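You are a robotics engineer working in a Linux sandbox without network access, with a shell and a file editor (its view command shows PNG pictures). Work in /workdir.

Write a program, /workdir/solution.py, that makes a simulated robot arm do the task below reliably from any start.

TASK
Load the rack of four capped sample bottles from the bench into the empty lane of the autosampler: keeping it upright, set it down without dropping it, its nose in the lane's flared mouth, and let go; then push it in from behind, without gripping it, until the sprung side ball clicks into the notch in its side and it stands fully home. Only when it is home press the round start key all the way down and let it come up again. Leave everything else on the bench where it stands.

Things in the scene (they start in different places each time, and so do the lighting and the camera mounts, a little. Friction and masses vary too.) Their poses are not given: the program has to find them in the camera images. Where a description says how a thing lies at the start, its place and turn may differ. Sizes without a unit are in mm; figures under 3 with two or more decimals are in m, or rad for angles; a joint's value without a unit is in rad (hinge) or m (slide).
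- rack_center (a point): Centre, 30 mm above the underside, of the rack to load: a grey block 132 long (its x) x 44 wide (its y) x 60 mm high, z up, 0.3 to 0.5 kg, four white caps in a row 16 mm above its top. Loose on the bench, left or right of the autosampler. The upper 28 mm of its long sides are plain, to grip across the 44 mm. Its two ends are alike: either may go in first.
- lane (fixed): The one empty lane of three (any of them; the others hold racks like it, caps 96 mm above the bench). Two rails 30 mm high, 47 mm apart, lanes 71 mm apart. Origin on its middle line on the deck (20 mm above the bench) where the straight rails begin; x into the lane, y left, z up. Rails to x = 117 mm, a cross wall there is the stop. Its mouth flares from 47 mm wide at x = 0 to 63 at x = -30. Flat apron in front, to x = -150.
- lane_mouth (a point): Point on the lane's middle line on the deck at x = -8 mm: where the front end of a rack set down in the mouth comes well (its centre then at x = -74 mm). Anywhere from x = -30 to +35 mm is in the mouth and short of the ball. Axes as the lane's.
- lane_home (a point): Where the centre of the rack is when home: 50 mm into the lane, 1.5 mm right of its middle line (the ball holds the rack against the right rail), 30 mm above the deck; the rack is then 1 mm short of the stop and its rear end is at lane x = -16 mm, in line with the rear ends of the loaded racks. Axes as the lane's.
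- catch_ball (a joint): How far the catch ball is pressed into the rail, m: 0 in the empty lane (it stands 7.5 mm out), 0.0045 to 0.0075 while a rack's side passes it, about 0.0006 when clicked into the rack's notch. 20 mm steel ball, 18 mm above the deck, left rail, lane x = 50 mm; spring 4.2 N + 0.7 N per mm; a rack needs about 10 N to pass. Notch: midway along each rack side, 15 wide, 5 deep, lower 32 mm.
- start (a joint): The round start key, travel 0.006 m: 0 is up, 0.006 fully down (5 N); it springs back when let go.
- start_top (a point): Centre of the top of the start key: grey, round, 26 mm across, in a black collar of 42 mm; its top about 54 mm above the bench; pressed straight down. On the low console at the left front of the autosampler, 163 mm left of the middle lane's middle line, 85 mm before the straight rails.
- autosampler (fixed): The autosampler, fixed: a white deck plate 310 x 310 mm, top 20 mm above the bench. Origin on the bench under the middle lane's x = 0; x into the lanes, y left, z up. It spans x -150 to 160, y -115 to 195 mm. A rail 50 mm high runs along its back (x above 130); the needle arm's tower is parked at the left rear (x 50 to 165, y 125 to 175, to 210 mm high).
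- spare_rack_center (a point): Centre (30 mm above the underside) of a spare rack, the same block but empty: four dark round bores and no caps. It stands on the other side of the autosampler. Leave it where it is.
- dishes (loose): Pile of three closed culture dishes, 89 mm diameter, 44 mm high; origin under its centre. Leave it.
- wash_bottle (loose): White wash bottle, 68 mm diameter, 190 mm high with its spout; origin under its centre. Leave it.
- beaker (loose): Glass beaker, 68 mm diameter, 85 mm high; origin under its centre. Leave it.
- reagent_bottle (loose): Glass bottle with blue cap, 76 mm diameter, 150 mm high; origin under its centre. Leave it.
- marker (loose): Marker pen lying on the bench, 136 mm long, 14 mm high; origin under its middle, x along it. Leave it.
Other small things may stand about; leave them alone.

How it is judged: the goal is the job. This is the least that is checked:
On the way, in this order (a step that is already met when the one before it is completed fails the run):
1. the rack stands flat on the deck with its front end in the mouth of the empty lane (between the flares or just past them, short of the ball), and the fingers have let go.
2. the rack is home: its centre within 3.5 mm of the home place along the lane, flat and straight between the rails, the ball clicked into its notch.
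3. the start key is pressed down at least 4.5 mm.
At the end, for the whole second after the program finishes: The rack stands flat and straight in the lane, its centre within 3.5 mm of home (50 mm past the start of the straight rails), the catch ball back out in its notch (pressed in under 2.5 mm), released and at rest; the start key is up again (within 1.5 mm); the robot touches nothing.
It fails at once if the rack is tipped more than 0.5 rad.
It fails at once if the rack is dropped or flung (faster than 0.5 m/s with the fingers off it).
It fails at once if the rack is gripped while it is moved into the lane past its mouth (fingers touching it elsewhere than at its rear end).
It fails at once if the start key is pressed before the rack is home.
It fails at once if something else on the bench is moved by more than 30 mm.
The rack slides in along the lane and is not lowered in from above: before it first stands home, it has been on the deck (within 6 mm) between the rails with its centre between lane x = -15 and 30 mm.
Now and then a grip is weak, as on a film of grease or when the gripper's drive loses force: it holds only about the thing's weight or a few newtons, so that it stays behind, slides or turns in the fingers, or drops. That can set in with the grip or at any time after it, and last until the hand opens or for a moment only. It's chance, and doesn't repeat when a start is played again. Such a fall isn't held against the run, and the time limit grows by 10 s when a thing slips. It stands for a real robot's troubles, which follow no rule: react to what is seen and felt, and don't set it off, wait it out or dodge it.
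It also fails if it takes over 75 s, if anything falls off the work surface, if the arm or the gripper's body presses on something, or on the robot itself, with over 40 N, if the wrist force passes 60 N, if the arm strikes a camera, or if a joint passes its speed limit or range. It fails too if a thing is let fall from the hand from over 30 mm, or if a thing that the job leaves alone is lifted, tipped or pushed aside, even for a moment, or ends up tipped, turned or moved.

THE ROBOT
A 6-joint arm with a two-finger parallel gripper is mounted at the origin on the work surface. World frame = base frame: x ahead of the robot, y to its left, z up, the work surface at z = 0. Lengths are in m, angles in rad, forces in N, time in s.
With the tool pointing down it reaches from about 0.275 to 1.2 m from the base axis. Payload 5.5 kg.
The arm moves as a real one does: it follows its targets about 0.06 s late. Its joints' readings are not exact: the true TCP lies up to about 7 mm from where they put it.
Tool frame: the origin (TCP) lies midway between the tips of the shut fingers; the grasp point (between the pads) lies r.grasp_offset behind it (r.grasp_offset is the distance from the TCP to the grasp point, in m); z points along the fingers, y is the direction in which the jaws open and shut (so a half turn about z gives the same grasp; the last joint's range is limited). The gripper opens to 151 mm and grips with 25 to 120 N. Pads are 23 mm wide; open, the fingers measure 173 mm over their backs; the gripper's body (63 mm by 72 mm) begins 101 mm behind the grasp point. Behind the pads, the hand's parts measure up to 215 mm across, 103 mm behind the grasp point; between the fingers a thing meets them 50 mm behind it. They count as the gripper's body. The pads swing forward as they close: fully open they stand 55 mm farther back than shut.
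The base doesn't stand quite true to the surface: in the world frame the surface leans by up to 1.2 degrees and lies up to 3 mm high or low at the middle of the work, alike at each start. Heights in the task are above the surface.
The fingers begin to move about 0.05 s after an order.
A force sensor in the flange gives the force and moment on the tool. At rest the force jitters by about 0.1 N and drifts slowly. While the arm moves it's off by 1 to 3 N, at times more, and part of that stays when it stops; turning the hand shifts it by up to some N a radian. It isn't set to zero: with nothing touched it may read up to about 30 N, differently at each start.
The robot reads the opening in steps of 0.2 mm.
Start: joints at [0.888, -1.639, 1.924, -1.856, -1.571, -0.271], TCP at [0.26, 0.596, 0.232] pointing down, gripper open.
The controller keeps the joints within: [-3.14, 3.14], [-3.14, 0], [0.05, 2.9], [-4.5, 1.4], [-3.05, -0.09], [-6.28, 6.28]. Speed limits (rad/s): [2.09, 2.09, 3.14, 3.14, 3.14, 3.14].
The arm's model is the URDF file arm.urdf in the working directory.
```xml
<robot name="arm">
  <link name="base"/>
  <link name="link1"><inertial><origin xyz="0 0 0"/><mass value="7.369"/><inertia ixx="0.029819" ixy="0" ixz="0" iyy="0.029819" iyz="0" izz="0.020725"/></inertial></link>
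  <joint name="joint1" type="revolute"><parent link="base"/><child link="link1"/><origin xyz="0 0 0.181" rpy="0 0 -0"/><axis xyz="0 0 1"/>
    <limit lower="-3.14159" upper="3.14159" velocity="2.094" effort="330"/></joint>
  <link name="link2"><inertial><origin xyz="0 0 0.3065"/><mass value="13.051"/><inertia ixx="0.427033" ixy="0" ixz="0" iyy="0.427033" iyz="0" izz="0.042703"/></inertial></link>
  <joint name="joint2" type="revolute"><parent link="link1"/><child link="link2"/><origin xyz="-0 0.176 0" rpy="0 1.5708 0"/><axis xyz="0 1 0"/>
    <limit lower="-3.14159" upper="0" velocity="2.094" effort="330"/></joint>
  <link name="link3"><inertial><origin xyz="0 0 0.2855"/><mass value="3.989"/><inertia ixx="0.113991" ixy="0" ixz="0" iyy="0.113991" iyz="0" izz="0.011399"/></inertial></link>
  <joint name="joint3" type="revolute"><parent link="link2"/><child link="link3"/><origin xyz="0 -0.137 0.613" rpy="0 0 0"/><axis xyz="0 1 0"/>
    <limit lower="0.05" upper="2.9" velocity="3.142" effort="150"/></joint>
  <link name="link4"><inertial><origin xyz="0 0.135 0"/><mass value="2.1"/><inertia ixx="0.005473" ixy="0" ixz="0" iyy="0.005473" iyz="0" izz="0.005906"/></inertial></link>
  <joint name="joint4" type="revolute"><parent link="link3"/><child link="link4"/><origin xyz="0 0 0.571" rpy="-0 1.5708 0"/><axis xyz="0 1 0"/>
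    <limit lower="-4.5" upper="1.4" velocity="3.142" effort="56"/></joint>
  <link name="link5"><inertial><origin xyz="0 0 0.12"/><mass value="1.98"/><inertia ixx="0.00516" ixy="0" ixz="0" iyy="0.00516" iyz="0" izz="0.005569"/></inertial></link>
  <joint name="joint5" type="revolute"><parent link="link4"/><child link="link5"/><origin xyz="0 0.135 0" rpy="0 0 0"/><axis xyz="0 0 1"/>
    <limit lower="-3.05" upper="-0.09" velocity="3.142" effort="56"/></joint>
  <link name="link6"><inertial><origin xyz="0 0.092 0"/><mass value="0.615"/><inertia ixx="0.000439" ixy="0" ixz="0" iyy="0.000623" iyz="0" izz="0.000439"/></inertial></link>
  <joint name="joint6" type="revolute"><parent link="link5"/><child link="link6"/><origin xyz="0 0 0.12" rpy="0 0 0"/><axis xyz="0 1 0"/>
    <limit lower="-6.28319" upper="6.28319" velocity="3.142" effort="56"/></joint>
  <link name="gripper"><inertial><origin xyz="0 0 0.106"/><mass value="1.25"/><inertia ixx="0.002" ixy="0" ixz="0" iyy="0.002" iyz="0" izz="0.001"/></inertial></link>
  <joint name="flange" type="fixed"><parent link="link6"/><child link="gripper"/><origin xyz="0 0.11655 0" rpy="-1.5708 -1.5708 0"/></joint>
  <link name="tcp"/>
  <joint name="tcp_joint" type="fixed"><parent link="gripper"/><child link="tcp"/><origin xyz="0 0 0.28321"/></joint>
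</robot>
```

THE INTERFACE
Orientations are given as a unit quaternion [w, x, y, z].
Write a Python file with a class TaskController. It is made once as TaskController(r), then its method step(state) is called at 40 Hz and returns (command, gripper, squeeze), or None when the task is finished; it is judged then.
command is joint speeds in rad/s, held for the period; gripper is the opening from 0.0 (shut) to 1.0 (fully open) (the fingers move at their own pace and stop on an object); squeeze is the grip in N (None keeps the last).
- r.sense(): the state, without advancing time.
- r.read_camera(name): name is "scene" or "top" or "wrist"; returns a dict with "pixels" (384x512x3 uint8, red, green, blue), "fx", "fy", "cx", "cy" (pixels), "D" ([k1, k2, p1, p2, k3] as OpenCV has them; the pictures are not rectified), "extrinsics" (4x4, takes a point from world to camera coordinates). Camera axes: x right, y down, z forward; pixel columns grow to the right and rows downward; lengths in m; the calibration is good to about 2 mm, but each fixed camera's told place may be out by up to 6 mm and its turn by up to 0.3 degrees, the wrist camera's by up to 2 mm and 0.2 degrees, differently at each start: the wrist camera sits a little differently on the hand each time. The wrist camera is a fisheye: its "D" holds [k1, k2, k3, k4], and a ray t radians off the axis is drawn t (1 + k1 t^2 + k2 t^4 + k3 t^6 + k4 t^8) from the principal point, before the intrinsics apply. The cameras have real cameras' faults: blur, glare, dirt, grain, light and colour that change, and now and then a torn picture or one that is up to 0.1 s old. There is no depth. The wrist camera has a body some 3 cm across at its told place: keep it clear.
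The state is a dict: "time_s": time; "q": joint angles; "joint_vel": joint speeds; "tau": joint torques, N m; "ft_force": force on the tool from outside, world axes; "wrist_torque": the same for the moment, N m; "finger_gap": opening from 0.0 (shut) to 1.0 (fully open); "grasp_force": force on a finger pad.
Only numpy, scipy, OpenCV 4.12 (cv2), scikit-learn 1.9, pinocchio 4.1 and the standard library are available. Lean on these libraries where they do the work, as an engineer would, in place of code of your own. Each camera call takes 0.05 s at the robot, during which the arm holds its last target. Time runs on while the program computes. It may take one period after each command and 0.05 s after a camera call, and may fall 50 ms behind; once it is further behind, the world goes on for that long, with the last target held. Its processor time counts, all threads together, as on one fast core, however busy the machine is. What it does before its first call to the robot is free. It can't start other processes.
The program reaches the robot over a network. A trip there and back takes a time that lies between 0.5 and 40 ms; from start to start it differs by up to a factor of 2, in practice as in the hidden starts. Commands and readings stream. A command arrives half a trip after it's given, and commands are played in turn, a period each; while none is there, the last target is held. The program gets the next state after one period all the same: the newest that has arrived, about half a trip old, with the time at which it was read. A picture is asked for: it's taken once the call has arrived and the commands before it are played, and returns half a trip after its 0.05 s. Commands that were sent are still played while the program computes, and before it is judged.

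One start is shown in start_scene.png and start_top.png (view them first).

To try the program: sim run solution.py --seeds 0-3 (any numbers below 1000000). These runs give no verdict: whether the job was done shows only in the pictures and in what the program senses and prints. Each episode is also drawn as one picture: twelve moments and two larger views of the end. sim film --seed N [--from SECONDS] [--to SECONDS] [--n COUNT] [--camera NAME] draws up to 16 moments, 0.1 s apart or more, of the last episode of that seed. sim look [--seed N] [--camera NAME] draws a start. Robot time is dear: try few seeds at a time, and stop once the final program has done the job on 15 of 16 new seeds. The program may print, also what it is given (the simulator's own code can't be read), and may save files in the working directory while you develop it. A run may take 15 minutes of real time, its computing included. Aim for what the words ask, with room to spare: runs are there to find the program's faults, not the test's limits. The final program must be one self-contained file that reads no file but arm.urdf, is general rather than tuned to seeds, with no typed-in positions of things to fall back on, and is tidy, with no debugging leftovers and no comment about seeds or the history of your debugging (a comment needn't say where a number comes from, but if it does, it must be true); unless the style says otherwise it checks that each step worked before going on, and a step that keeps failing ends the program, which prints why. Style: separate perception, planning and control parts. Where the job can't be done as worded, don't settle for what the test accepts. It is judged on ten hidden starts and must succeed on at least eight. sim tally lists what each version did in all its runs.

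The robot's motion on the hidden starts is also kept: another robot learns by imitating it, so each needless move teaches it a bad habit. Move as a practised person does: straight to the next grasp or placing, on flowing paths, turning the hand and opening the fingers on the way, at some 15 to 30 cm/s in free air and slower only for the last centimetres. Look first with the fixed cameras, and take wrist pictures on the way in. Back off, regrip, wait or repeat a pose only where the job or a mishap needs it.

View /workdir/start_scene.png

View /workdir/start_top.png

```bash
cd /workdir; ls -la; sim --help; sim run --help; sim look --help; sim film --help; nproc; python3 -V
```

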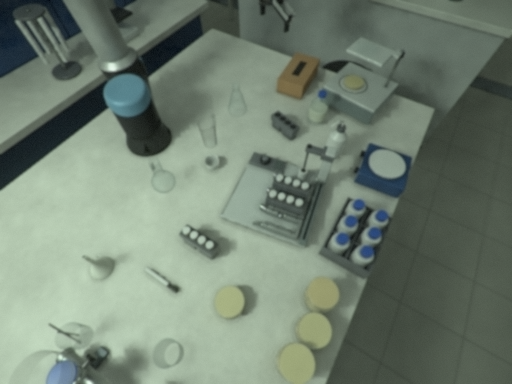

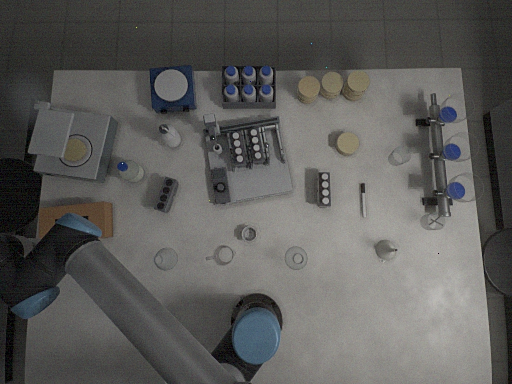

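```text
total 588
drwxr-xr-x  3 agent agent   4096 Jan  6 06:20 .
drwxr-xr-x 23 root  root    4096 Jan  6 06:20 ..
-rw-r--r--  1 agent agent   2863 Jan  1  1970 arm.urdf
drwxr-xr-x  2 agent agent   4096 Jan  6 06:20 pics
-rw-r--r--  1 agent agent 238087 Jan  1  1970 start_scene.png
-rw-r--r--  1 agent agent 342505 Jan  1  1970 start_top.png
usage: sim [-h] {run,look,film,tally} ...

positional arguments:
  {run,look,film,tally}

options:
  -h, --help            show this help message and exit
usage: sim run [-h] [--seeds SEEDS] [--film] program

positional arguments:
  program

options:
  -h, --help     show this help message and exit
  --seeds SEEDS
  --film
usage: sim look [-h] [--seed SEED] [--camera CAMERA]

options:
  -h, --help       show this help message and exit
  --seed SEED
  --camera CAMERA
usage: sim film [-h] [--seed SEED] [--from START] [--to STOP] [--n N]
                [--camera CAMERA]

options:
  -h, --help       show this help message and exit
  --seed SEED
  --from START
  --to STOP
  --n N
  --camera CAMERA
4
Python 3.13.15
```

```bash
cd /workdir; mkdir -p dev data; cat > dev/cap.py <<'E'
import numpy as np, pickle, os, time
class TaskController:
    def __init__(s,r):
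        s.r=r; s.n=0
    def step(s,st):
        r=s.r
        d={n:r.read_camera(n) for n in ("top","scene","wrist")}
        d['top2']=r.read_camera('top')
        d['st']=r.sense()
        k=len([f for f in os.listdir('data') if f.startswith('cap')])
        pickle.dump(d,open(f'data/cap{k}.pkl','wb'))
        np.set_printoptions(precision=4,suppress=True)
        if k<2:
            print(r.grasp_offset, [a for a in dir(r) if a[0]!='_'], d['st'])
            for n in ("top","scene","wrist"):
                print(n,{a:b for a,b in d[n].items() if a!='pixels'})
        return None
E
sim run dev/cap.py --seeds 0-7; ls pics data; sim tally
```

```text
seed 0: ran (1.52 s)
  peaks (forces smoothed over 0.04 s; joint_speed as a share of its limit): {'wrist_N': 0.04, 'joint_speed': 0.0}
seed 1: ran (1.51 s)
  peaks (forces smoothed over 0.04 s; joint_speed as a share of its limit): {'wrist_N': 0.04, 'joint_speed': 0.0}
seed 2: ran (1.52 s)
  peaks (forces smoothed over 0.04 s; joint_speed as a share of its limit): {'wrist_N': 0.04, 'joint_speed': 0.0}
  printed:
    0.018 ['IKError', 'grasp_offset', 'read_camera', 'sense'] {'time_s': 0.2167, 'q': array([ 0.888 , -1.6387,  1.9242, -1.8563, -1.5708, -0.271 ]), 'joint_vel': array([-0.0001, -0.0004,  0.0003,  0.0001,  0.0005,  0.0004]), 'tau': array([  0.9984, -41.0023, -47.1167,  -4.5284,   0.0432,  -0.0387]), 'ft_force': array([ -0.4953,  -4.1379, -16.8462]), 'wrist_torque': array([ 0.164 ,  0.2208, -0.0685]), 'grasp_force': 0.0, 'finger_gap': 1.0005106100795755}
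    top {'fx': 382.64000000000004, 'fy': 382.64000000000004, 'cx': 258.7, 'cy': 170.06, 'D': array([ 0.16, -0.22,  0.  ,  0.  ,  0.  ]), 'extrinsics': array([[-0.0815, -0.9966,  0.0073,  0.0108],
           [-0.9714,  0.0778, -0.2243,  0.5451],
           [ 0.2229, -0.0254, -0.9745,  1.4409],
           [ 0.    ,  0.    ,  0.    ,  1.    ]])}
    scene {'fx': 277.58933333333334, 'fy': 277.58933333333334, 'cx': 257.548, 'cy': 188.236, 'D': array([0., 0., 0., 0., 0.]), 'extrinsics': array([[ 0.8285,  0.56  ,  0.0005, -0.4293],
           [ 0.4917, -0.727 , -0.4792, -0.2652],
           [-0.268 ,  0.3972, -0.8777,  1.1864],
           [ 0.    ,  0.    ,  0.    ,  1.    ]])}
    wrist {'fx': 239.0176, 'fy': 239.1232, 'cx': 252.15279999999998, 'cy': 199.7272, 'D': array([-0.0191, -0.0103,  0.0081, -0.003 ]), 'extrinsics': array([[ 0.9162, -0.4008, -0.    ,  0.0021],
           [-0.3735, -0.8539,  0.3625,  0.534 ],
           [-0.1453, -0.3321, -0.932 ,  0.696 ],
           [ 0.    ,  0.    ,  0.    ,  1.    ]])}
seed 3: ran (1.51 s)
  peaks (forces smoothed over 0.04 s; joint_speed as a share of its limit): {'wrist_N': 0.04, 'joint_speed': 0.0}
  printed:
    0.018 ['IKError', 'grasp_offset', 'read_camera', 'sense'] {'time_s': 0.2083, 'q': array([ 0.888 , -1.6387,  1.9242, -1.8563, -1.5708, -0.271 ]), 'joint_vel': array([-0.0002,  0.0005, -0.0001, -0.0005, -0.001 , -0.0001]), 'tau': array([  0.9301, -40.9451, -47.1291,  -4.4848,   0.0498,   0.0344]), 'ft_force': array([5.4431, 0.0781, 0.8525]), 'wrist_torque': array([ 0.0044, -0.074 , -0.0316]), 'grasp_force': 0.0, 'finger_gap': 1.0005106100795755}
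    top {'fx': 382.64000000000004, 'fy': 382.64000000000004, 'cx': 258.7, 'cy': 170.06, 'D': array([ 0.16, -0.22,  0.  ,  0.  ,  0.  ]), 'extrinsics': array([[ 0.023 , -0.9997,  0.0039, -0.0229],
           [-0.9797, -0.0234, -0.199 ,  0.5215],
           [ 0.1991,  0.0008, -0.98  ,  1.4528],
           [ 0.    ,  0.    ,  0.    ,  1.    ]])}
    scene {'fx': 277.58933333333334, 'fy': 277.58933333333334, 'cx': 257.548, 'cy': 188.236, 'D': array([0., 0., 0., 0., 0.]), 'extrinsics': array([[ 0.8286,  0.5598,  0.0088, -0.4278],
           [ 0.4924, -0.7211, -0.4874, -0.2658],
           [-0.2665,  0.4082, -0.8731,  1.1929],
           [ 0.    ,  0.    ,  0.    ,  1.    ]])}
    wrist {'fx': 239.0176, 'fy': 239.1232, 'cx': 252.15279999999998, 'cy': 199.7272, 'D': array([-0.0191, -0.0103,  0.0081, -0.003 ]), 'extrinsics': array([[ 0.9162, -0.4008, -0.    ,  0.0021],
           [-0.3735, -0.8539,  0.3625,  0.534 ],
           [-0.1453, -0.3321, -0.932 ,  0.696 ],
           [ 0.    ,  0.    ,  0.    ,  1.    ]])}
seed 4: ran (1.51 s)
  peaks (forces smoothed over 0.04 s; joint_speed as a share of its limit): {'wrist_N': 0.04, 'joint_speed': 0.0}
seed 5: ran (1.51 s)
  peaks (forces smoothed over 0.04 s; joint_speed as a share of its limit): {'wrist_N': 0.04, 'joint_speed': 0.0}
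seed 6: ran (1.52 s)
  peaks (forces smoothed over 0.04 s; joint_speed as a share of its limit): {'wrist_N': 0.04, 'joint_speed': 0.0}
seed 7: ran (1.51 s)
  peaks (forces smoothed over 0.04 s; joint_speed as a share of its limit): {'wrist_N': 0.04, 'joint_speed': 0.0}
8 run
data:
cap0.pkl
cap1.pkl
cap2.pkl
cap3.pkl
cap4.pkl
cap5.pkl
cap6.pkl
cap7.pkl

pics:
version 1, dev/cap.py: 8 runs, on seeds 0-7; peak wrist force 0 N, highest fall 0 mm, largest shift of a thing to be left alone 0 mm
The program as it stands hasn't run.
```

```bash
cd /workdir; cat > dev/v.py <<'E'
import pickle,cv2,numpy as np
np.set_printoptions(precision=4,suppress=True)
D=[pickle.load(open(f'data/cap{k}.pkl','rb')) for k in range(8)]
for n in ('top','scene','wrist'):
    im=[d[n]['pixels'] for d in D]
    cv2.imwrite(f'pics/all_{n}.png',np.vstack([np.hstack(im[i:i+3] if i<6 else im[6:]+[im[0]*0]) for i in (0,3,6)])[...,::-1])
    for d in D:
        T=np.linalg.inv(d[n]['extrinsics']);print(n,T[:3,3],T[:3,2])
import pinocchio as pin
m=pin.buildModelFromUrdf('arm.urdf');da=m.createData()
for d in D:
    pin.framesForwardKinematics(m,da,d['st']['q']);T=da.oMf[m.getFrameId('tcp')].homogeneous
    print(np.linalg.inv(T)@np.linalg.inv(d['wrist']['extrinsics']))
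print(T)
E
python3 dev/v.py
```

View /workdir/pics/all_top.png

View /workdir/pics/all_scene.png

View /workdir/pics/all_wrist.png

```text
top [ 0.2222 -0.0118  1.5276] [ 0.1991  0.0008 -0.98  ]
top [0.2092 0.0049 1.5263] [ 0.2229 -0.0254 -0.9745]
top [ 0.2158 -0.0228  1.5002] [ 0.2195 -0.0086 -0.9756]
top [ 0.1979 -0.012   1.5209] [ 0.2254 -0.0047 -0.9742]
top [ 0.1989 -0.0251  1.5244] [ 0.226   0.0053 -0.9741]
top [ 0.208  -0.0003  1.5121] [ 0.2166 -0.0213 -0.976 ]
top [ 0.2351 -0.0262  1.5151] [ 0.2076 -0.0082 -0.9782]
top [ 0.195  -0.0216  1.5049] [ 0.23    0.0068 -0.9732]
scene [ 0.8032 -0.4391  0.9158] [-0.2665  0.4082 -0.8731]
scene [ 0.804  -0.4237  0.9145] [-0.268   0.3972 -0.8777]
scene [ 0.7845 -0.4298  0.9284] [-0.2591  0.4099 -0.8745]
scene [ 0.7879 -0.4514  0.8902] [-0.2656  0.4485 -0.8534]
scene [ 0.8008 -0.414   0.9153] [-0.2902  0.4154 -0.8621]
scene [ 0.791  -0.442   0.9145] [-0.2514  0.4256 -0.8693]
scene [ 0.7863 -0.4356  0.921 ] [-0.259   0.4275 -0.8661]
scene [ 0.7794 -0.4472  0.8894] [-0.2529  0.4282 -0.8676]
wrist [0.2986 0.6879 0.4551] [-0.1453 -0.3321 -0.932 ]
wrist [0.2986 0.6879 0.4551] [-0.1453 -0.3321 -0.932 ]
wrist [0.2986 0.6879 0.4551] [-0.1453 -0.3321 -0.932 ]
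wrist [0.2986 0.6879 0.4551] [-0.1453 -0.3321 -0.932 ]
wrist [0.2986 0.6879 0.4551] [-0.1453 -0.3321 -0.932 ]
wrist [0.2986 0.6879 0.4551] [-0.1453 -0.3321 -0.932 ]
wrist [0.2986 0.6879 0.4551] [-0.1453 -0.3321 -0.932 ]
wrist [0.2986 0.6879 0.4551] [-0.1453 -0.3321 -0.932 ]
[[-0.0006 -0.932  -0.3625  0.0999]
 [ 1.     -0.0006 -0.0003 -0.0017]
 [ 0.     -0.3625  0.932  -0.2231]
 [ 0.      0.      0.      1.    ]]
[[-0.0006 -0.932  -0.3625  0.0999]
 [ 1.     -0.0006 -0.0003 -0.0017]
 [ 0.     -0.3625  0.932  -0.2231]
 [ 0.      0.      0.      1.    ]]
[[-0.0006 -0.932  -0.3625  0.0999]
 [ 1.     -0.0006 -0.0002 -0.0017]
 [ 0.     -0.3625  0.932  -0.2231]
 [ 0.      0.      0.      1.    ]]
[[-0.0006 -0.932  -0.3625  0.0999]
 [ 1.     -0.0005 -0.0002 -0.0017]
 [ 0.     -0.3625  0.932  -0.2231]
 [ 0.      0.      0.      1.    ]]
[[-0.0006 -0.932  -0.3625  0.0999]
 [ 1.     -0.0006 -0.0003 -0.0017]
 [ 0.     -0.3625  0.932  -0.2231]
 [ 0.      0.      0.      1.    ]]
[[-0.0006 -0.932  -0.3625  0.0999]
 [ 1.     -0.0005 -0.0003 -0.0017]
 [ 0.     -0.3625  0.932  -0.2231]
 [ 0.      0.      0.      1.    ]]
[[-0.0006 -0.932  -0.3625  0.0999]
 [ 1.     -0.0006 -0.0003 -0.0017]
 [ 0.     -0.3625  0.932  -0.2231]
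 [ 0.      0.      0.      1.    ]]
[[-0.0006 -0.932  -0.3625  0.0999]
 [ 1.     -0.0005 -0.0003 -0.0017]
 [ 0.     -0.3625  0.932  -0.2231]
 [ 0.      0.      0.      1.    ]]
[[ 0.4003  0.9164  0.      0.2602]
 [ 0.9164 -0.4003  0.      0.5957]
 [ 0.      0.     -1.      0.232 ]
 [ 0.      0.      0.      1.    ]]
```

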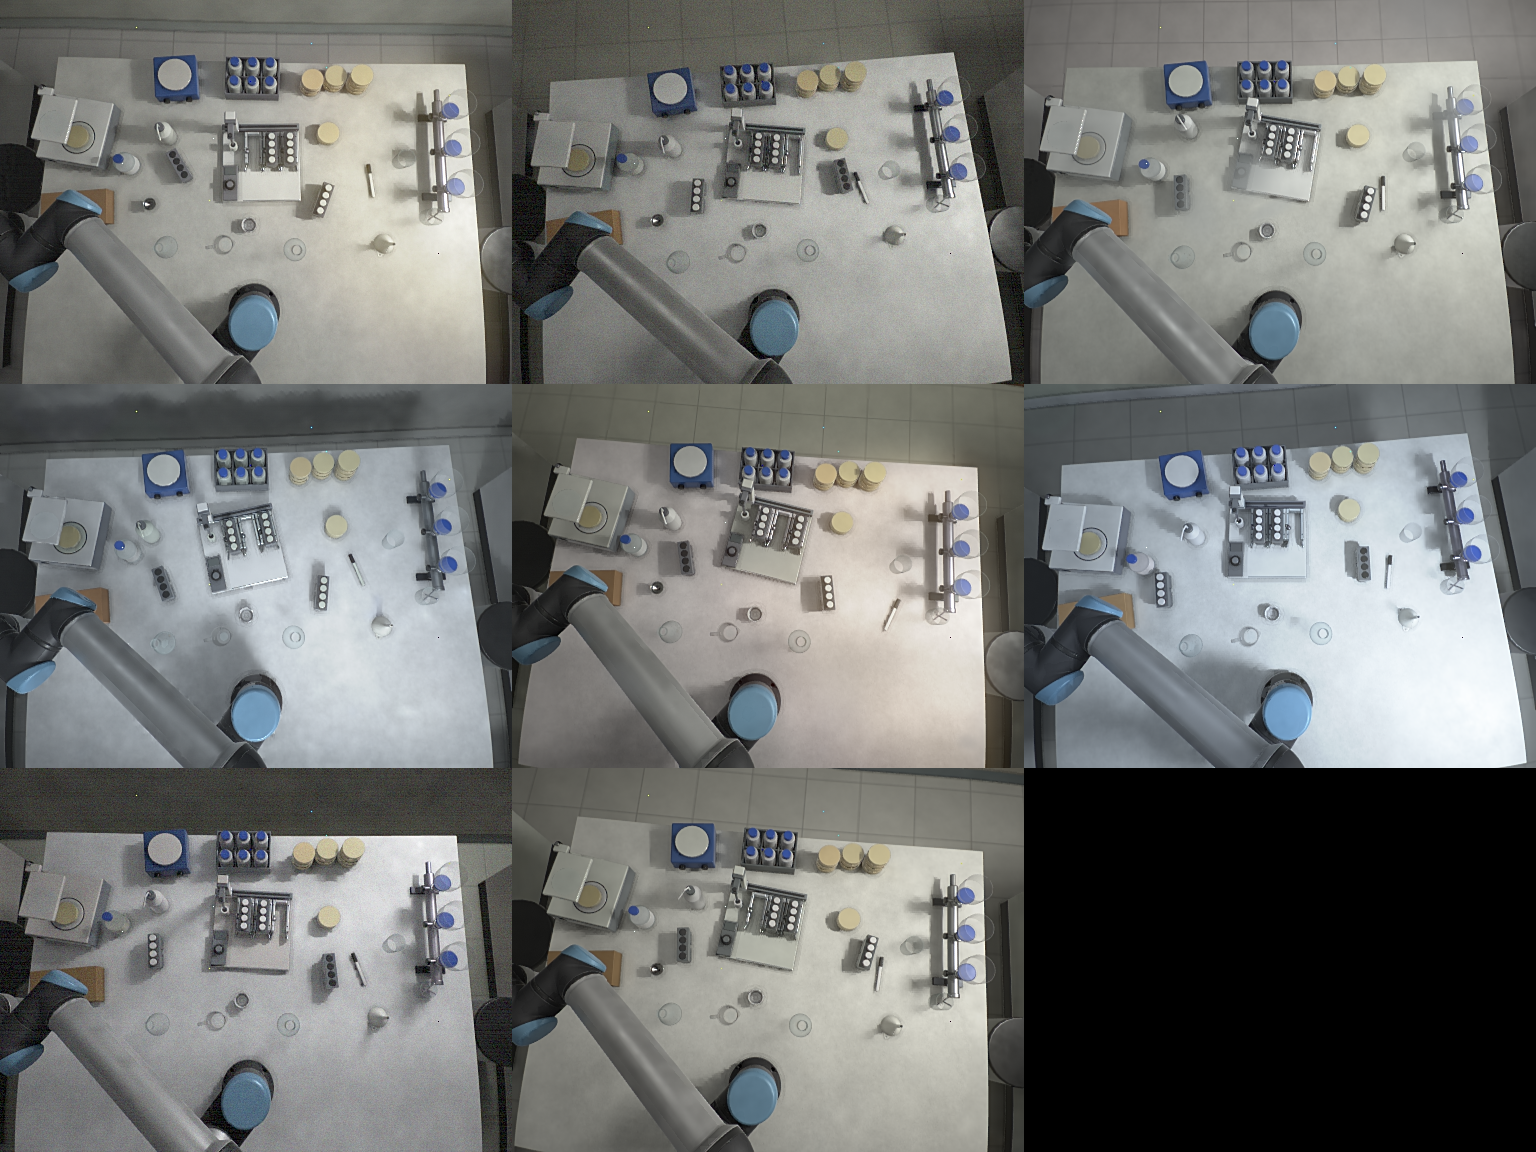

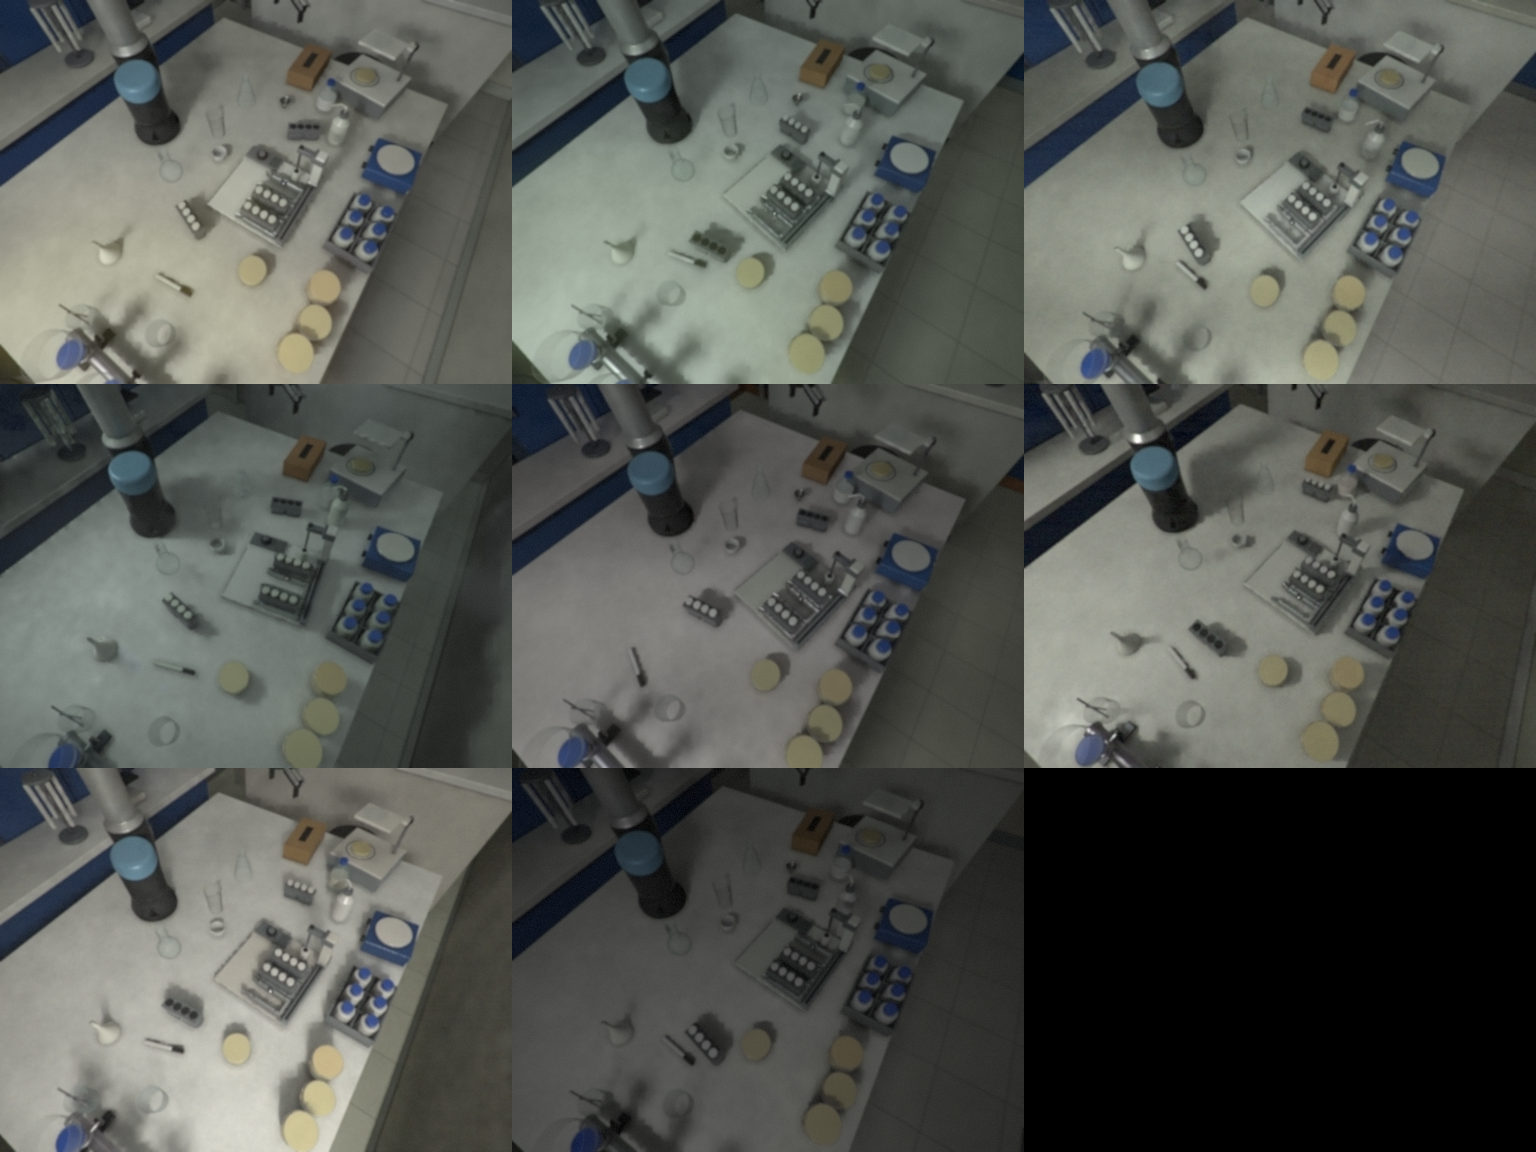

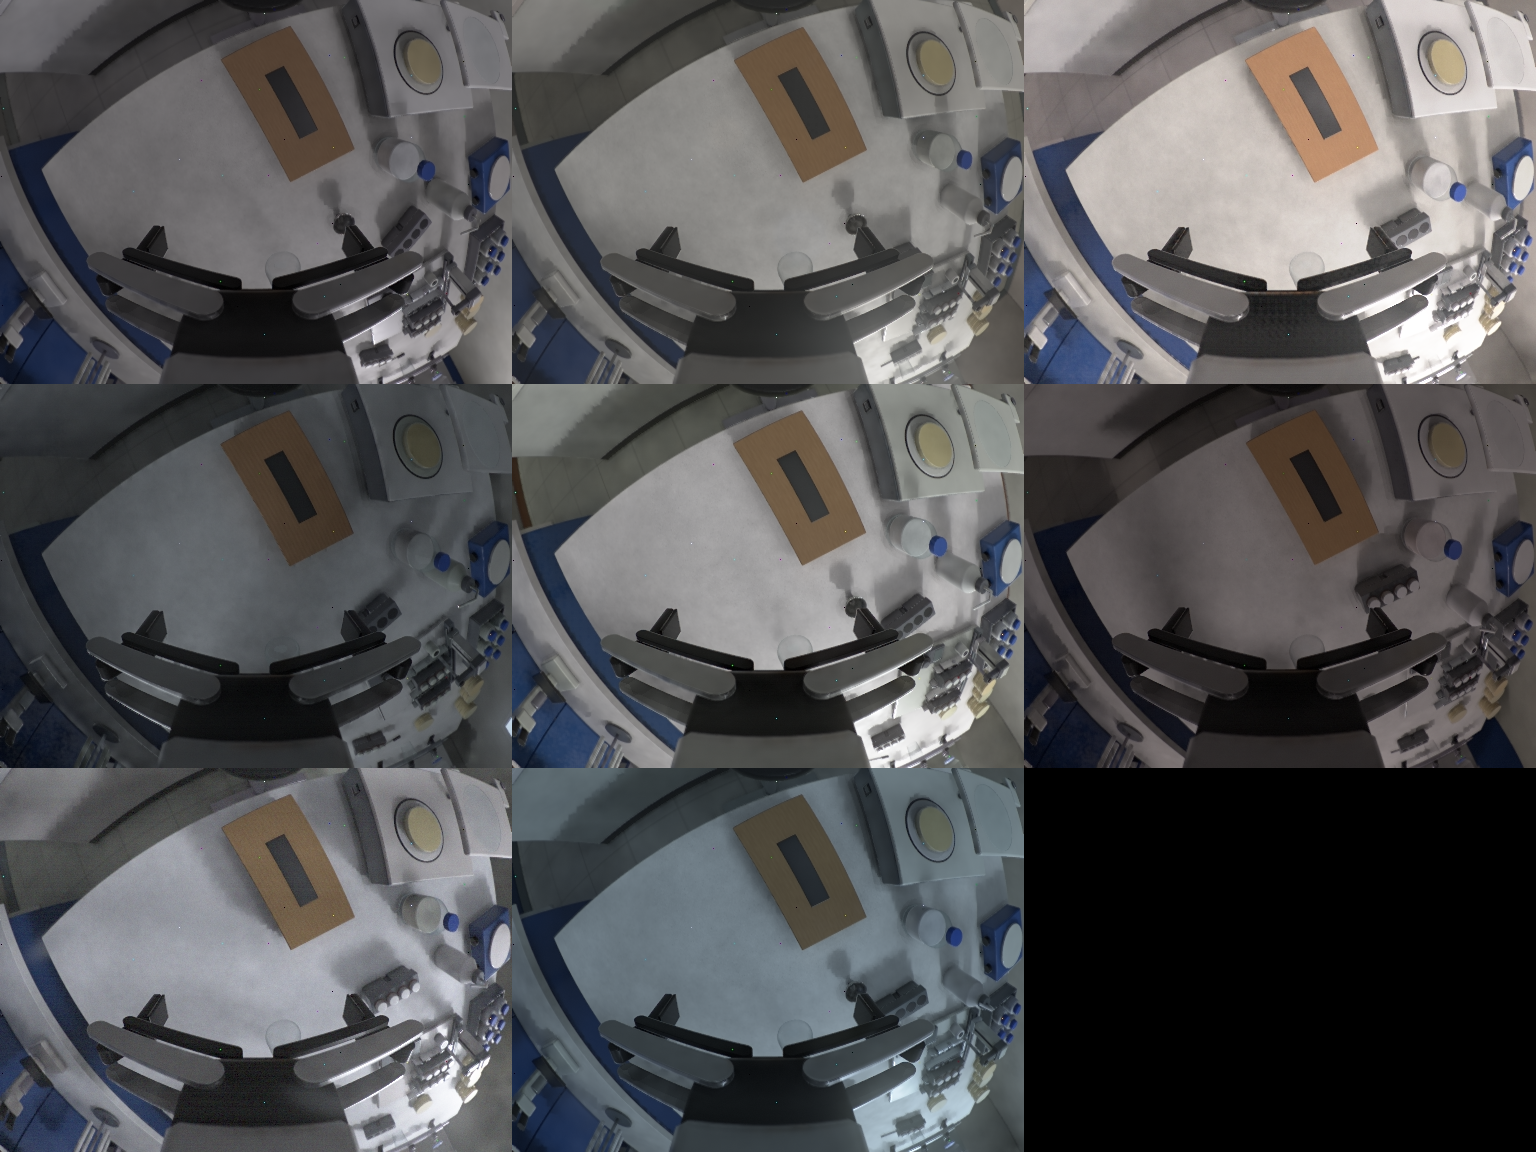

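```bash
cd /workdir; cat > dev/v2.py <<'E'
import pickle,cv2,numpy as np
D=[pickle.load(open(f'data/cap{k}.pkl','rb')) for k in range(8)]
def proj(c,P):
    E=c['extrinsics'];p=P@E[:3,:3].T+E[:3,3];x=p[...,:2]/p[...,2:];r2=(x**2).sum(-1,keepdims=True)
    x=x*(1+c['D'][0]*r2+c['D'][1]*r2**2)
    return (x*[c['fx'],c['fy']]+[c['cx'],c['cy']]).astype(np.float32)
X,Y=np.meshgrid(np.arange(.9,.35,-.001),np.arange(.5,-.5,-.001),indexing='ij')
ims=[]
for d in D[:4]:
  row=[]
  for n in('top','scene'):
    u=proj(d[n],np.dstack([X,Y,X*0+.086]));im=cv2.remap(d[n]['pixels'],u,None,cv2.INTER_CUBIC)
    row.append(np.clip(im*(230/np.percentile(im,99)),0,255).astype(np.uint8))
  ims.append(np.hstack(row))
cv2.imwrite('pics/o.png',np.vstack(ims[:3])[...,::-1])
E
python3 dev/v2.py
```

View /workdir/pics/o.png

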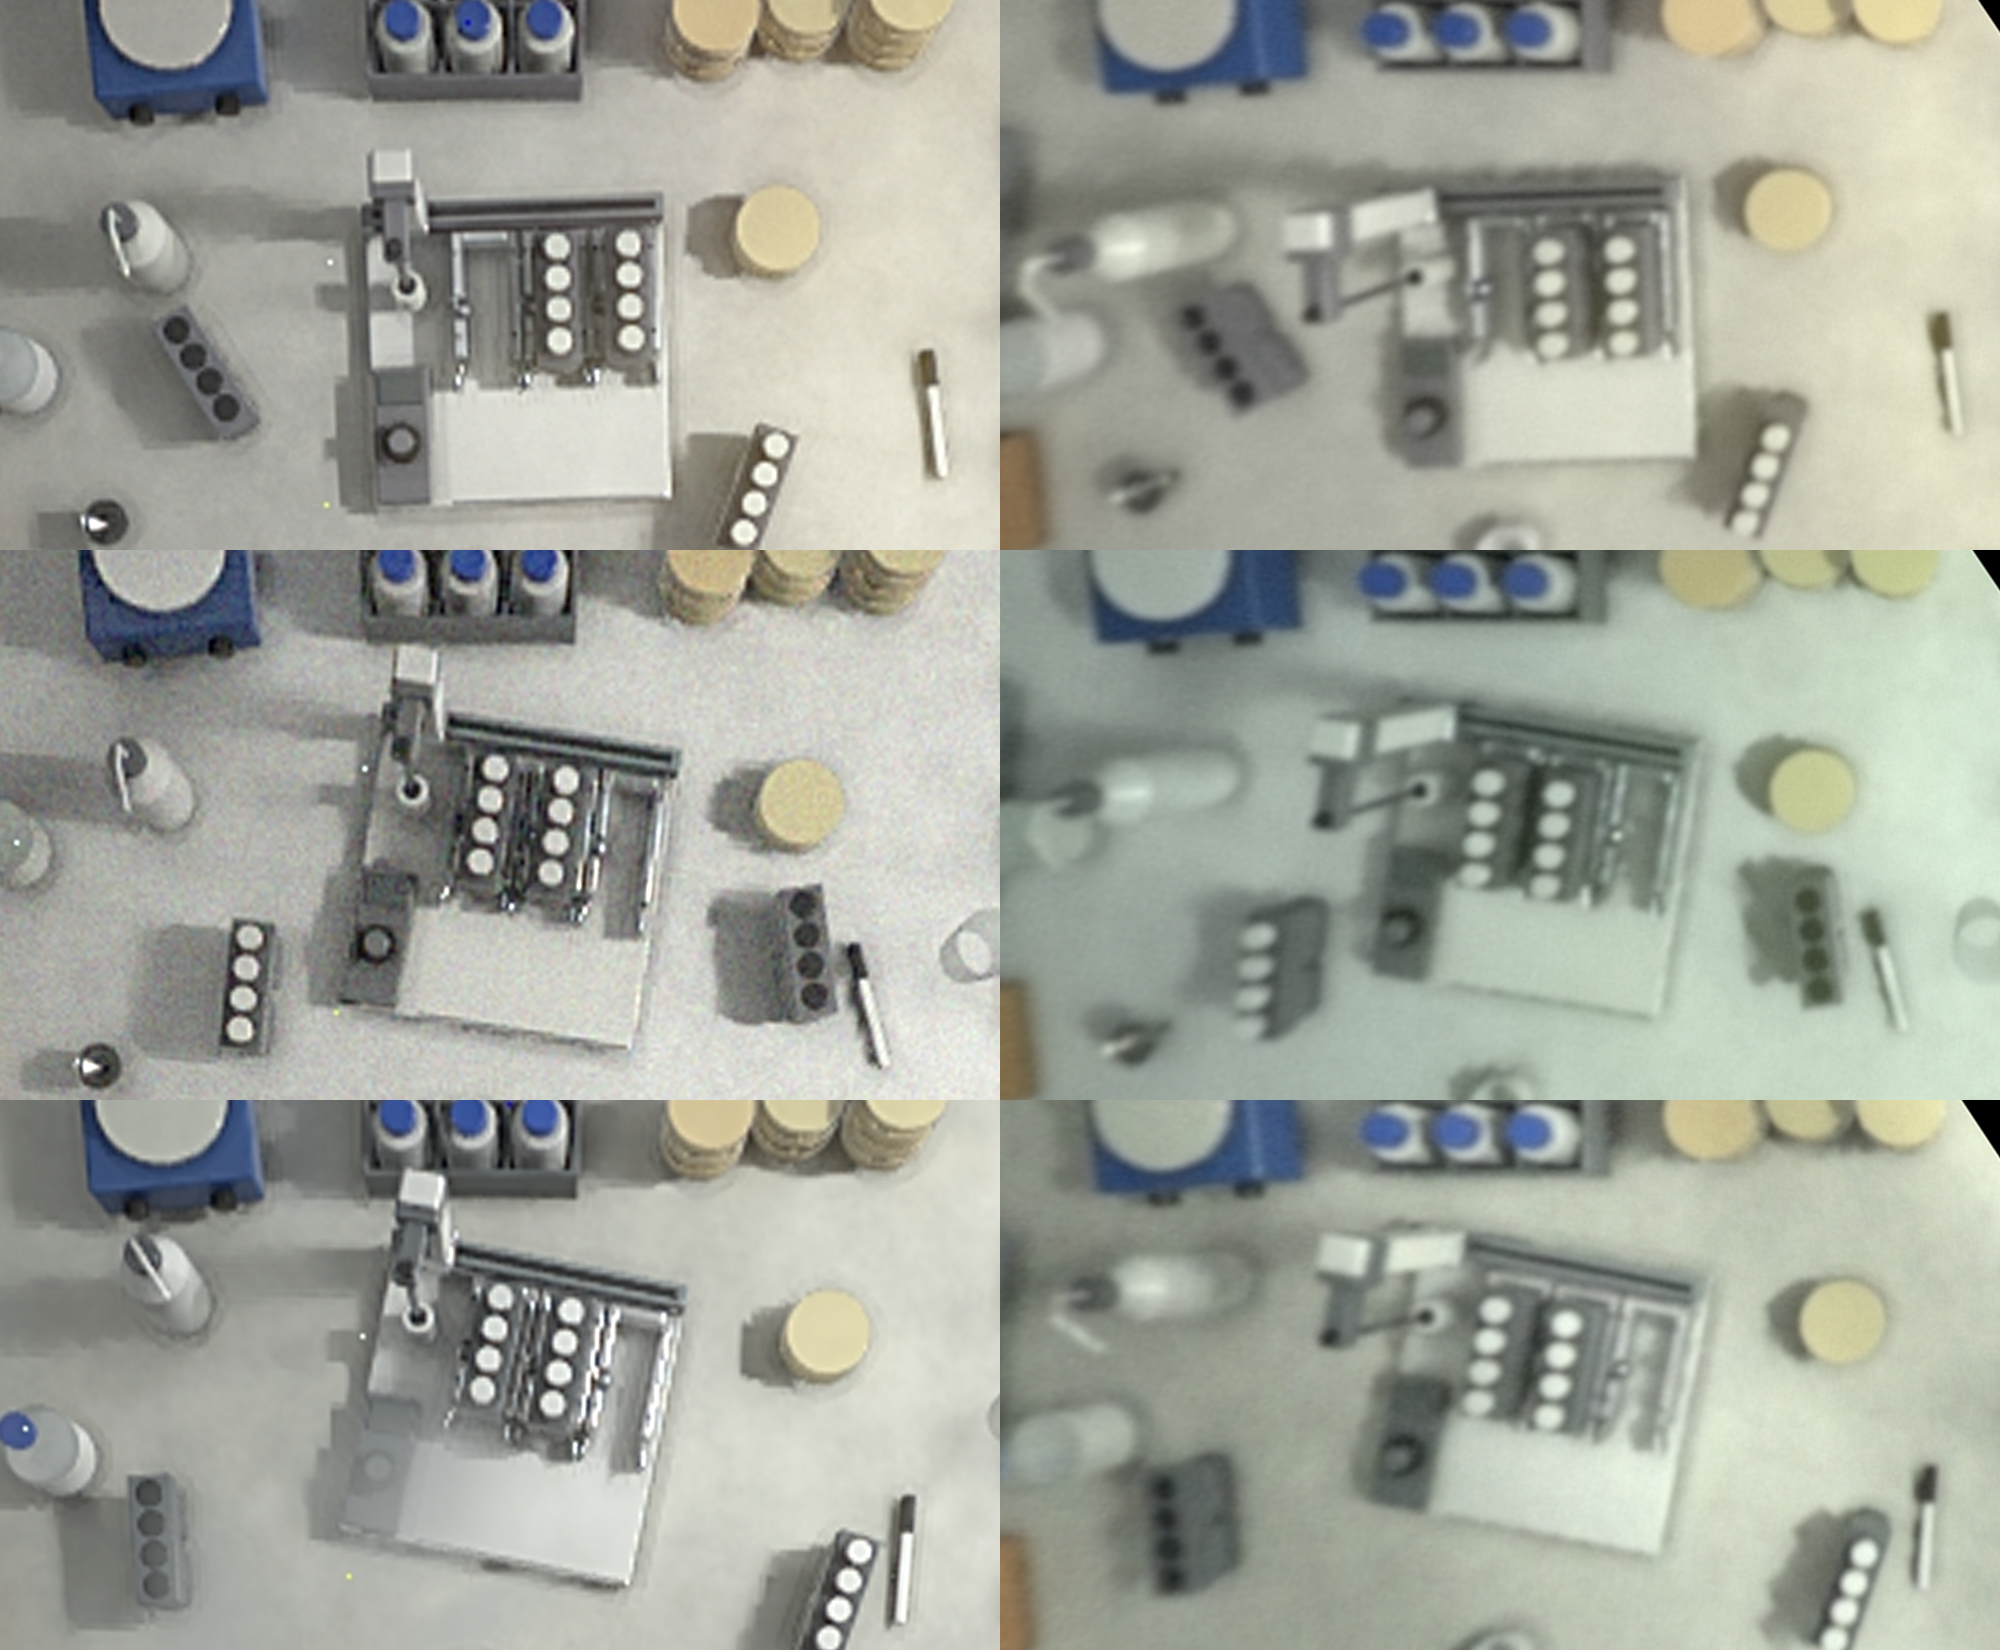

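```bash
cd /workdir; cat > dev/core.py <<'E'
import itertools
from dataclasses import dataclass
import cv2, numpy as np, pinocchio as pin
from scipy.spatial.transform import Rotation
cv2.setNumThreads(1)
DT=0.025
CAP_PITCH=0.031; CAP_R=0.013
def rot2(a): return np.array([[np.cos(a),-np.sin(a)],[np.sin(a),np.cos(a)]])
class View:
    def __init__(s,shot,fisheye):
        s.gray=shot['pixels'].astype(np.float32).mean(2)
        s.K=np.array([[shot['fx'],0,shot['cx']],[0,shot['fy'],shot['cy']],[0,0,1.]])
        s.D=np.asarray(shot['D'],float); s.E=np.asarray(shot['extrinsics'],float); s.fisheye=fisheye
        s.eye=np.linalg.inv(s.E)[:3,3]
    def project(s,P):
        p=P@s.E[:3,:3].T+s.E[:3,3]
        x=p[...,:2]/np.maximum(p[...,2:],1e-3); r=np.linalg.norm(x,axis=-1,keepdims=True)+1e-9
        if s.fisheye:
            t=np.arctan(r); x=x/r*t*np.polyval([*s.D[::-1],1],t*t)
        else: x=x*np.polyval([s.D[4],s.D[1],s.D[0],1],r*r)
        return x*np.diag(s.K)[:2]+s.K[:2,2]
    def sample(s,P):
        return cv2.remap(s.gray,s.project(P).astype(np.float32),None,cv2.INTER_LINEAR,borderMode=cv2.BORDER_REPLICATE)
def find_rows(v,z=0.086,res=0.003):
    X,Y=np.meshgrid(np.arange(.2,.95,res),np.arange(-.6,.6,res),indexing='ij')
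    im=np.log(v.sample(np.dstack([X,Y,X*0+z]))+8)
    dog=cv2.GaussianBlur(im,(0,0),.006/res)-cv2.GaussianBlur(im,(0,0),.013/res)
    pk=(dog==cv2.dilate(dog,np.ones((5,5))))&(dog>0.03)
    P=np.c_[X[pk],Y[pk]]; w=dog[pk]
    from scipy.spatial import cKDTree
    t=cKDTree(P); rows=[]
    for i,j in t.query_pairs(3*CAP_PITCH+.009):
        d=P[j]-P[i];L=np.hypot(*d)
        if L<3*CAP_PITCH-.009: continue
        e,k=t.query([P[i]+d/3,P[i]+2*d/3])
        if e.max()>.006: continue
        ids=[i,*k,j];c=P[ids].mean(0);a=np.arctan2(d[1],d[0])
        u,w_=np.meshgrid(np.arange(-.064,.0641,.002),np.arange(-.02,.0201,.002))
        dist=np.hypot(np.abs(u[...,None]-(np.arange(4)-1.5)*CAP_PITCH).min(-1),w_)
        T=np.clip((CAP_R-dist)/.006+.5,0,1)
        Q=np.dstack([u,w_])@rot2(a).T+c
        sc=np.corrcoef(v.sample(np.dstack([Q,u*0+z])).ravel(),T.ravel())[0,1]
        rows.append((sc,*c,(a+np.pi/2)%np.pi-np.pi/2,L,w[ids].min()))
    return sorted(rows,reverse=True)
class Arm:
    def __init__(s):
        s.m=pin.buildModelFromUrdf('arm.urdf');s.d=s.m.createData();s.f=s.m.getFrameId('tcp')
    def fk(s,q):
        pin.framesForwardKinematics(s.m,s.d,q);return s.d.oMf[s.f].copy()
    def ik(s,p,q):
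        R=Rotation.from_euler('ZYX',[p[3],p[4],np.pi]).as_matrix();q=q.copy()
        for _ in range(3):
            T=s.fk(q);e=np.r_[p[:3]-T.translation,pin.log3(R@T.rotation.T)]
            q+=np.linalg.solve(pin.computeFrameJacobian(s.m,s.d,q,s.f,pin.LOCAL_WORLD_ALIGNED),e)
        return q
E
cat > dev/t1.py <<'E'
import sys;sys.path.insert(0,'dev')
from core import *;import pickle,time
np.set_printoptions(precision=3,suppress=True)
for k in range(8):
    d=pickle.load(open(f'data/cap{k}.pkl','rb'))
    for n in('top','scene'):
        t=time.time();r=find_rows(View(d[n],False));print(k,n,time.time()-t);print(np.array(r[:5]))
E
python3 dev/t1.py
```

```text
0 top 0.06416749954223633
[[ 0.924  0.608 -0.058  0.031  0.096  0.349]
 [ 0.898  0.61  -0.128  0.031  0.096  0.313]
 [ 0.842  0.412 -0.259 -0.363  0.093  0.217]
 [ 0.345  0.661 -0.076  1.541  0.099  0.051]
 [ 0.202  0.548  0.276  0.559  0.085  0.066]]
0 scene 0.0525360107421875
[[ 0.871  0.603 -0.05   0.064  0.093  0.152]
 [ 0.838  0.604 -0.12   0.064  0.093  0.163]
 [ 0.808  0.421 -0.26  -0.332  0.092  0.134]
 [ 0.707  0.634 -0.047  0.096  0.093  0.056]
 [ 0.655  0.634 -0.116  0.128  0.094  0.065]]
1 top 0.060120582580566406
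[[ 0.947  0.625 -0.058 -0.16   0.094  0.381]
 [ 0.94   0.636  0.013 -0.16   0.094  0.405]
 [ 0.902  0.467  0.256 -0.133  0.091  0.251]
 [ 0.583  0.496  0.25  -0.237  0.089  0.049]
 [ 0.284  0.341  0.512  0.     0.084  0.044]]
1 scene 0.0449371337890625
[[ 0.866  0.622  0.018 -0.128  0.094  0.174]
 [ 0.826  0.61  -0.05  -0.133  0.091  0.158]
 [ 0.705  0.654  0.014 -0.121  0.1    0.071]
 [ 0.654  0.642 -0.052 -0.061  0.099  0.075]
 [ 0.645  0.468  0.244 -0.128  0.094  0.099]]
2 top 0.05184626579284668
[[ 0.937  0.657  0.009 -0.191  0.095  0.326]
 [ 0.928  0.644 -0.061 -0.215  0.098  0.364]
 [ 0.837  0.406 -0.342 -0.332  0.092  0.272]
 [ 0.675  0.375 -0.333 -0.283  0.097  0.101]
 [ 0.415  0.475 -0.13  -0.204  0.089  0.035]]
2 scene 0.04458808898925781
[[ 0.905  0.645  0.012 -0.191  0.095  0.186]
 [ 0.867  0.63  -0.055 -0.16   0.094  0.205]
 [ 0.805  0.403 -0.347 -0.343  0.089  0.189]
 [ 0.793  0.676  0.008 -0.128  0.094  0.079]
 [ 0.728  0.661 -0.059 -0.093  0.096  0.087]]
3 top 0.050220489501953125
[[ 0.939  0.612  0.086  0.16   0.094  0.281]
 [ 0.922  0.638 -0.054  0.185  0.098  0.28 ]
 [ 0.85   0.376 -0.251 -0.16   0.094  0.216]
 [ 0.527  0.844  0.005 -1.571  0.093  0.183]
 [ 0.395  0.606  0.023 -0.036  0.084  0.067]]
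3 scene 0.041731834411621094
[[ 0.857  0.642 -0.063  0.191  0.095  0.162]
 [ 0.674  0.615  0.077  0.191  0.095  0.172]
 [ 0.639  0.392 -0.27  -0.133  0.091  0.083]
 [ 0.514  0.583  0.071  0.124  0.097  0.098]]
4 top 0.05608344078063965
[[ 0.934  0.663  0.024 -0.191  0.095  0.327]
 [ 0.892  0.64  -0.114 -0.191  0.095  0.327]
 [ 0.851  0.404 -0.243  0.133  0.091  0.248]
 [ 0.446  0.848 -0.01   1.54   0.096  0.18 ]
 [ 0.336  0.598 -0.142 -0.16   0.094  0.08 ]]
4 scene 0.044202327728271484
[[ 0.921  0.636 -0.109 -0.16   0.094  0.192]
 [ 0.916  0.66   0.034 -0.16   0.094  0.22 ]
 [ 0.833  0.414 -0.248  0.16   0.094  0.119]
 [ 0.783  0.691  0.029 -0.128  0.094  0.135]
 [ 0.268  0.732 -0.199 -0.896  0.096  0.04 ]]
5 top 0.07616901397705078
[[ 0.955  0.647 -0.019 -0.093  0.096  0.344]
 [ 0.936  0.653  0.052 -0.062  0.096  0.354]
 [ 0.928  0.434  0.43   0.067  0.09   0.272]
 [ 0.751  0.403  0.429  0.032  0.093  0.046]
 [ 0.466  0.852  0.062 -1.571  0.096  0.178]]
5 scene 0.07701873779296875
[[ 0.861  0.644 -0.015 -0.062  0.096  0.187]
 [ 0.839  0.65   0.055 -0.093  0.096  0.139]
 [ 0.684  0.676 -0.017 -0.062  0.096  0.04 ]
 [ 0.649  0.619  0.059 -0.16   0.094  0.074]
 [ 0.492  0.589  0.065 -0.229  0.092  0.071]]
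6 top 0.09339284896850586
[[ 0.925  0.635  0.02  -0.031  0.096  0.371]
 [ 0.923  0.632 -0.051 -0.062  0.096  0.389]
 [ 0.878  0.49   0.359  0.096  0.093  0.227]
 [ 0.399  0.738  0.032 -1.571  0.087  0.155]
 [ 0.349  0.406 -0.292  0.071  0.084  0.072]]
6 scene 0.07121658325195312
[[ 0.931  0.635  0.027 -0.062  0.096  0.236]
 [ 0.88   0.631 -0.042 -0.062  0.096  0.274]
 [ 0.675  0.503  0.347  0.1    0.09   0.139]]
7 top 0.0821373462677002
[[ 0.942  0.638 -0.015 -0.124  0.097  0.39 ]
 [ 0.926  0.631 -0.085 -0.093  0.096  0.39 ]
 [ 0.797  0.517 -0.384 -0.269  0.09   0.253]
 [ 0.403  0.934 -0.007 -1.571  0.093  0.178]
 [ 0.175  0.487 -0.391  0.827  0.102  0.038]]
7 scene 0.04496502876281738
[[ 0.897  0.633 -0.01  -0.096  0.093  0.217]
 [ 0.87   0.624 -0.078 -0.096  0.093  0.243]
 [ 0.829  0.519 -0.385 -0.237  0.089  0.193]
 [ 0.719  0.655 -0.079 -0.062  0.096  0.093]
 [ 0.262  0.544 -0.31  -0.303  0.101  0.037]]
```

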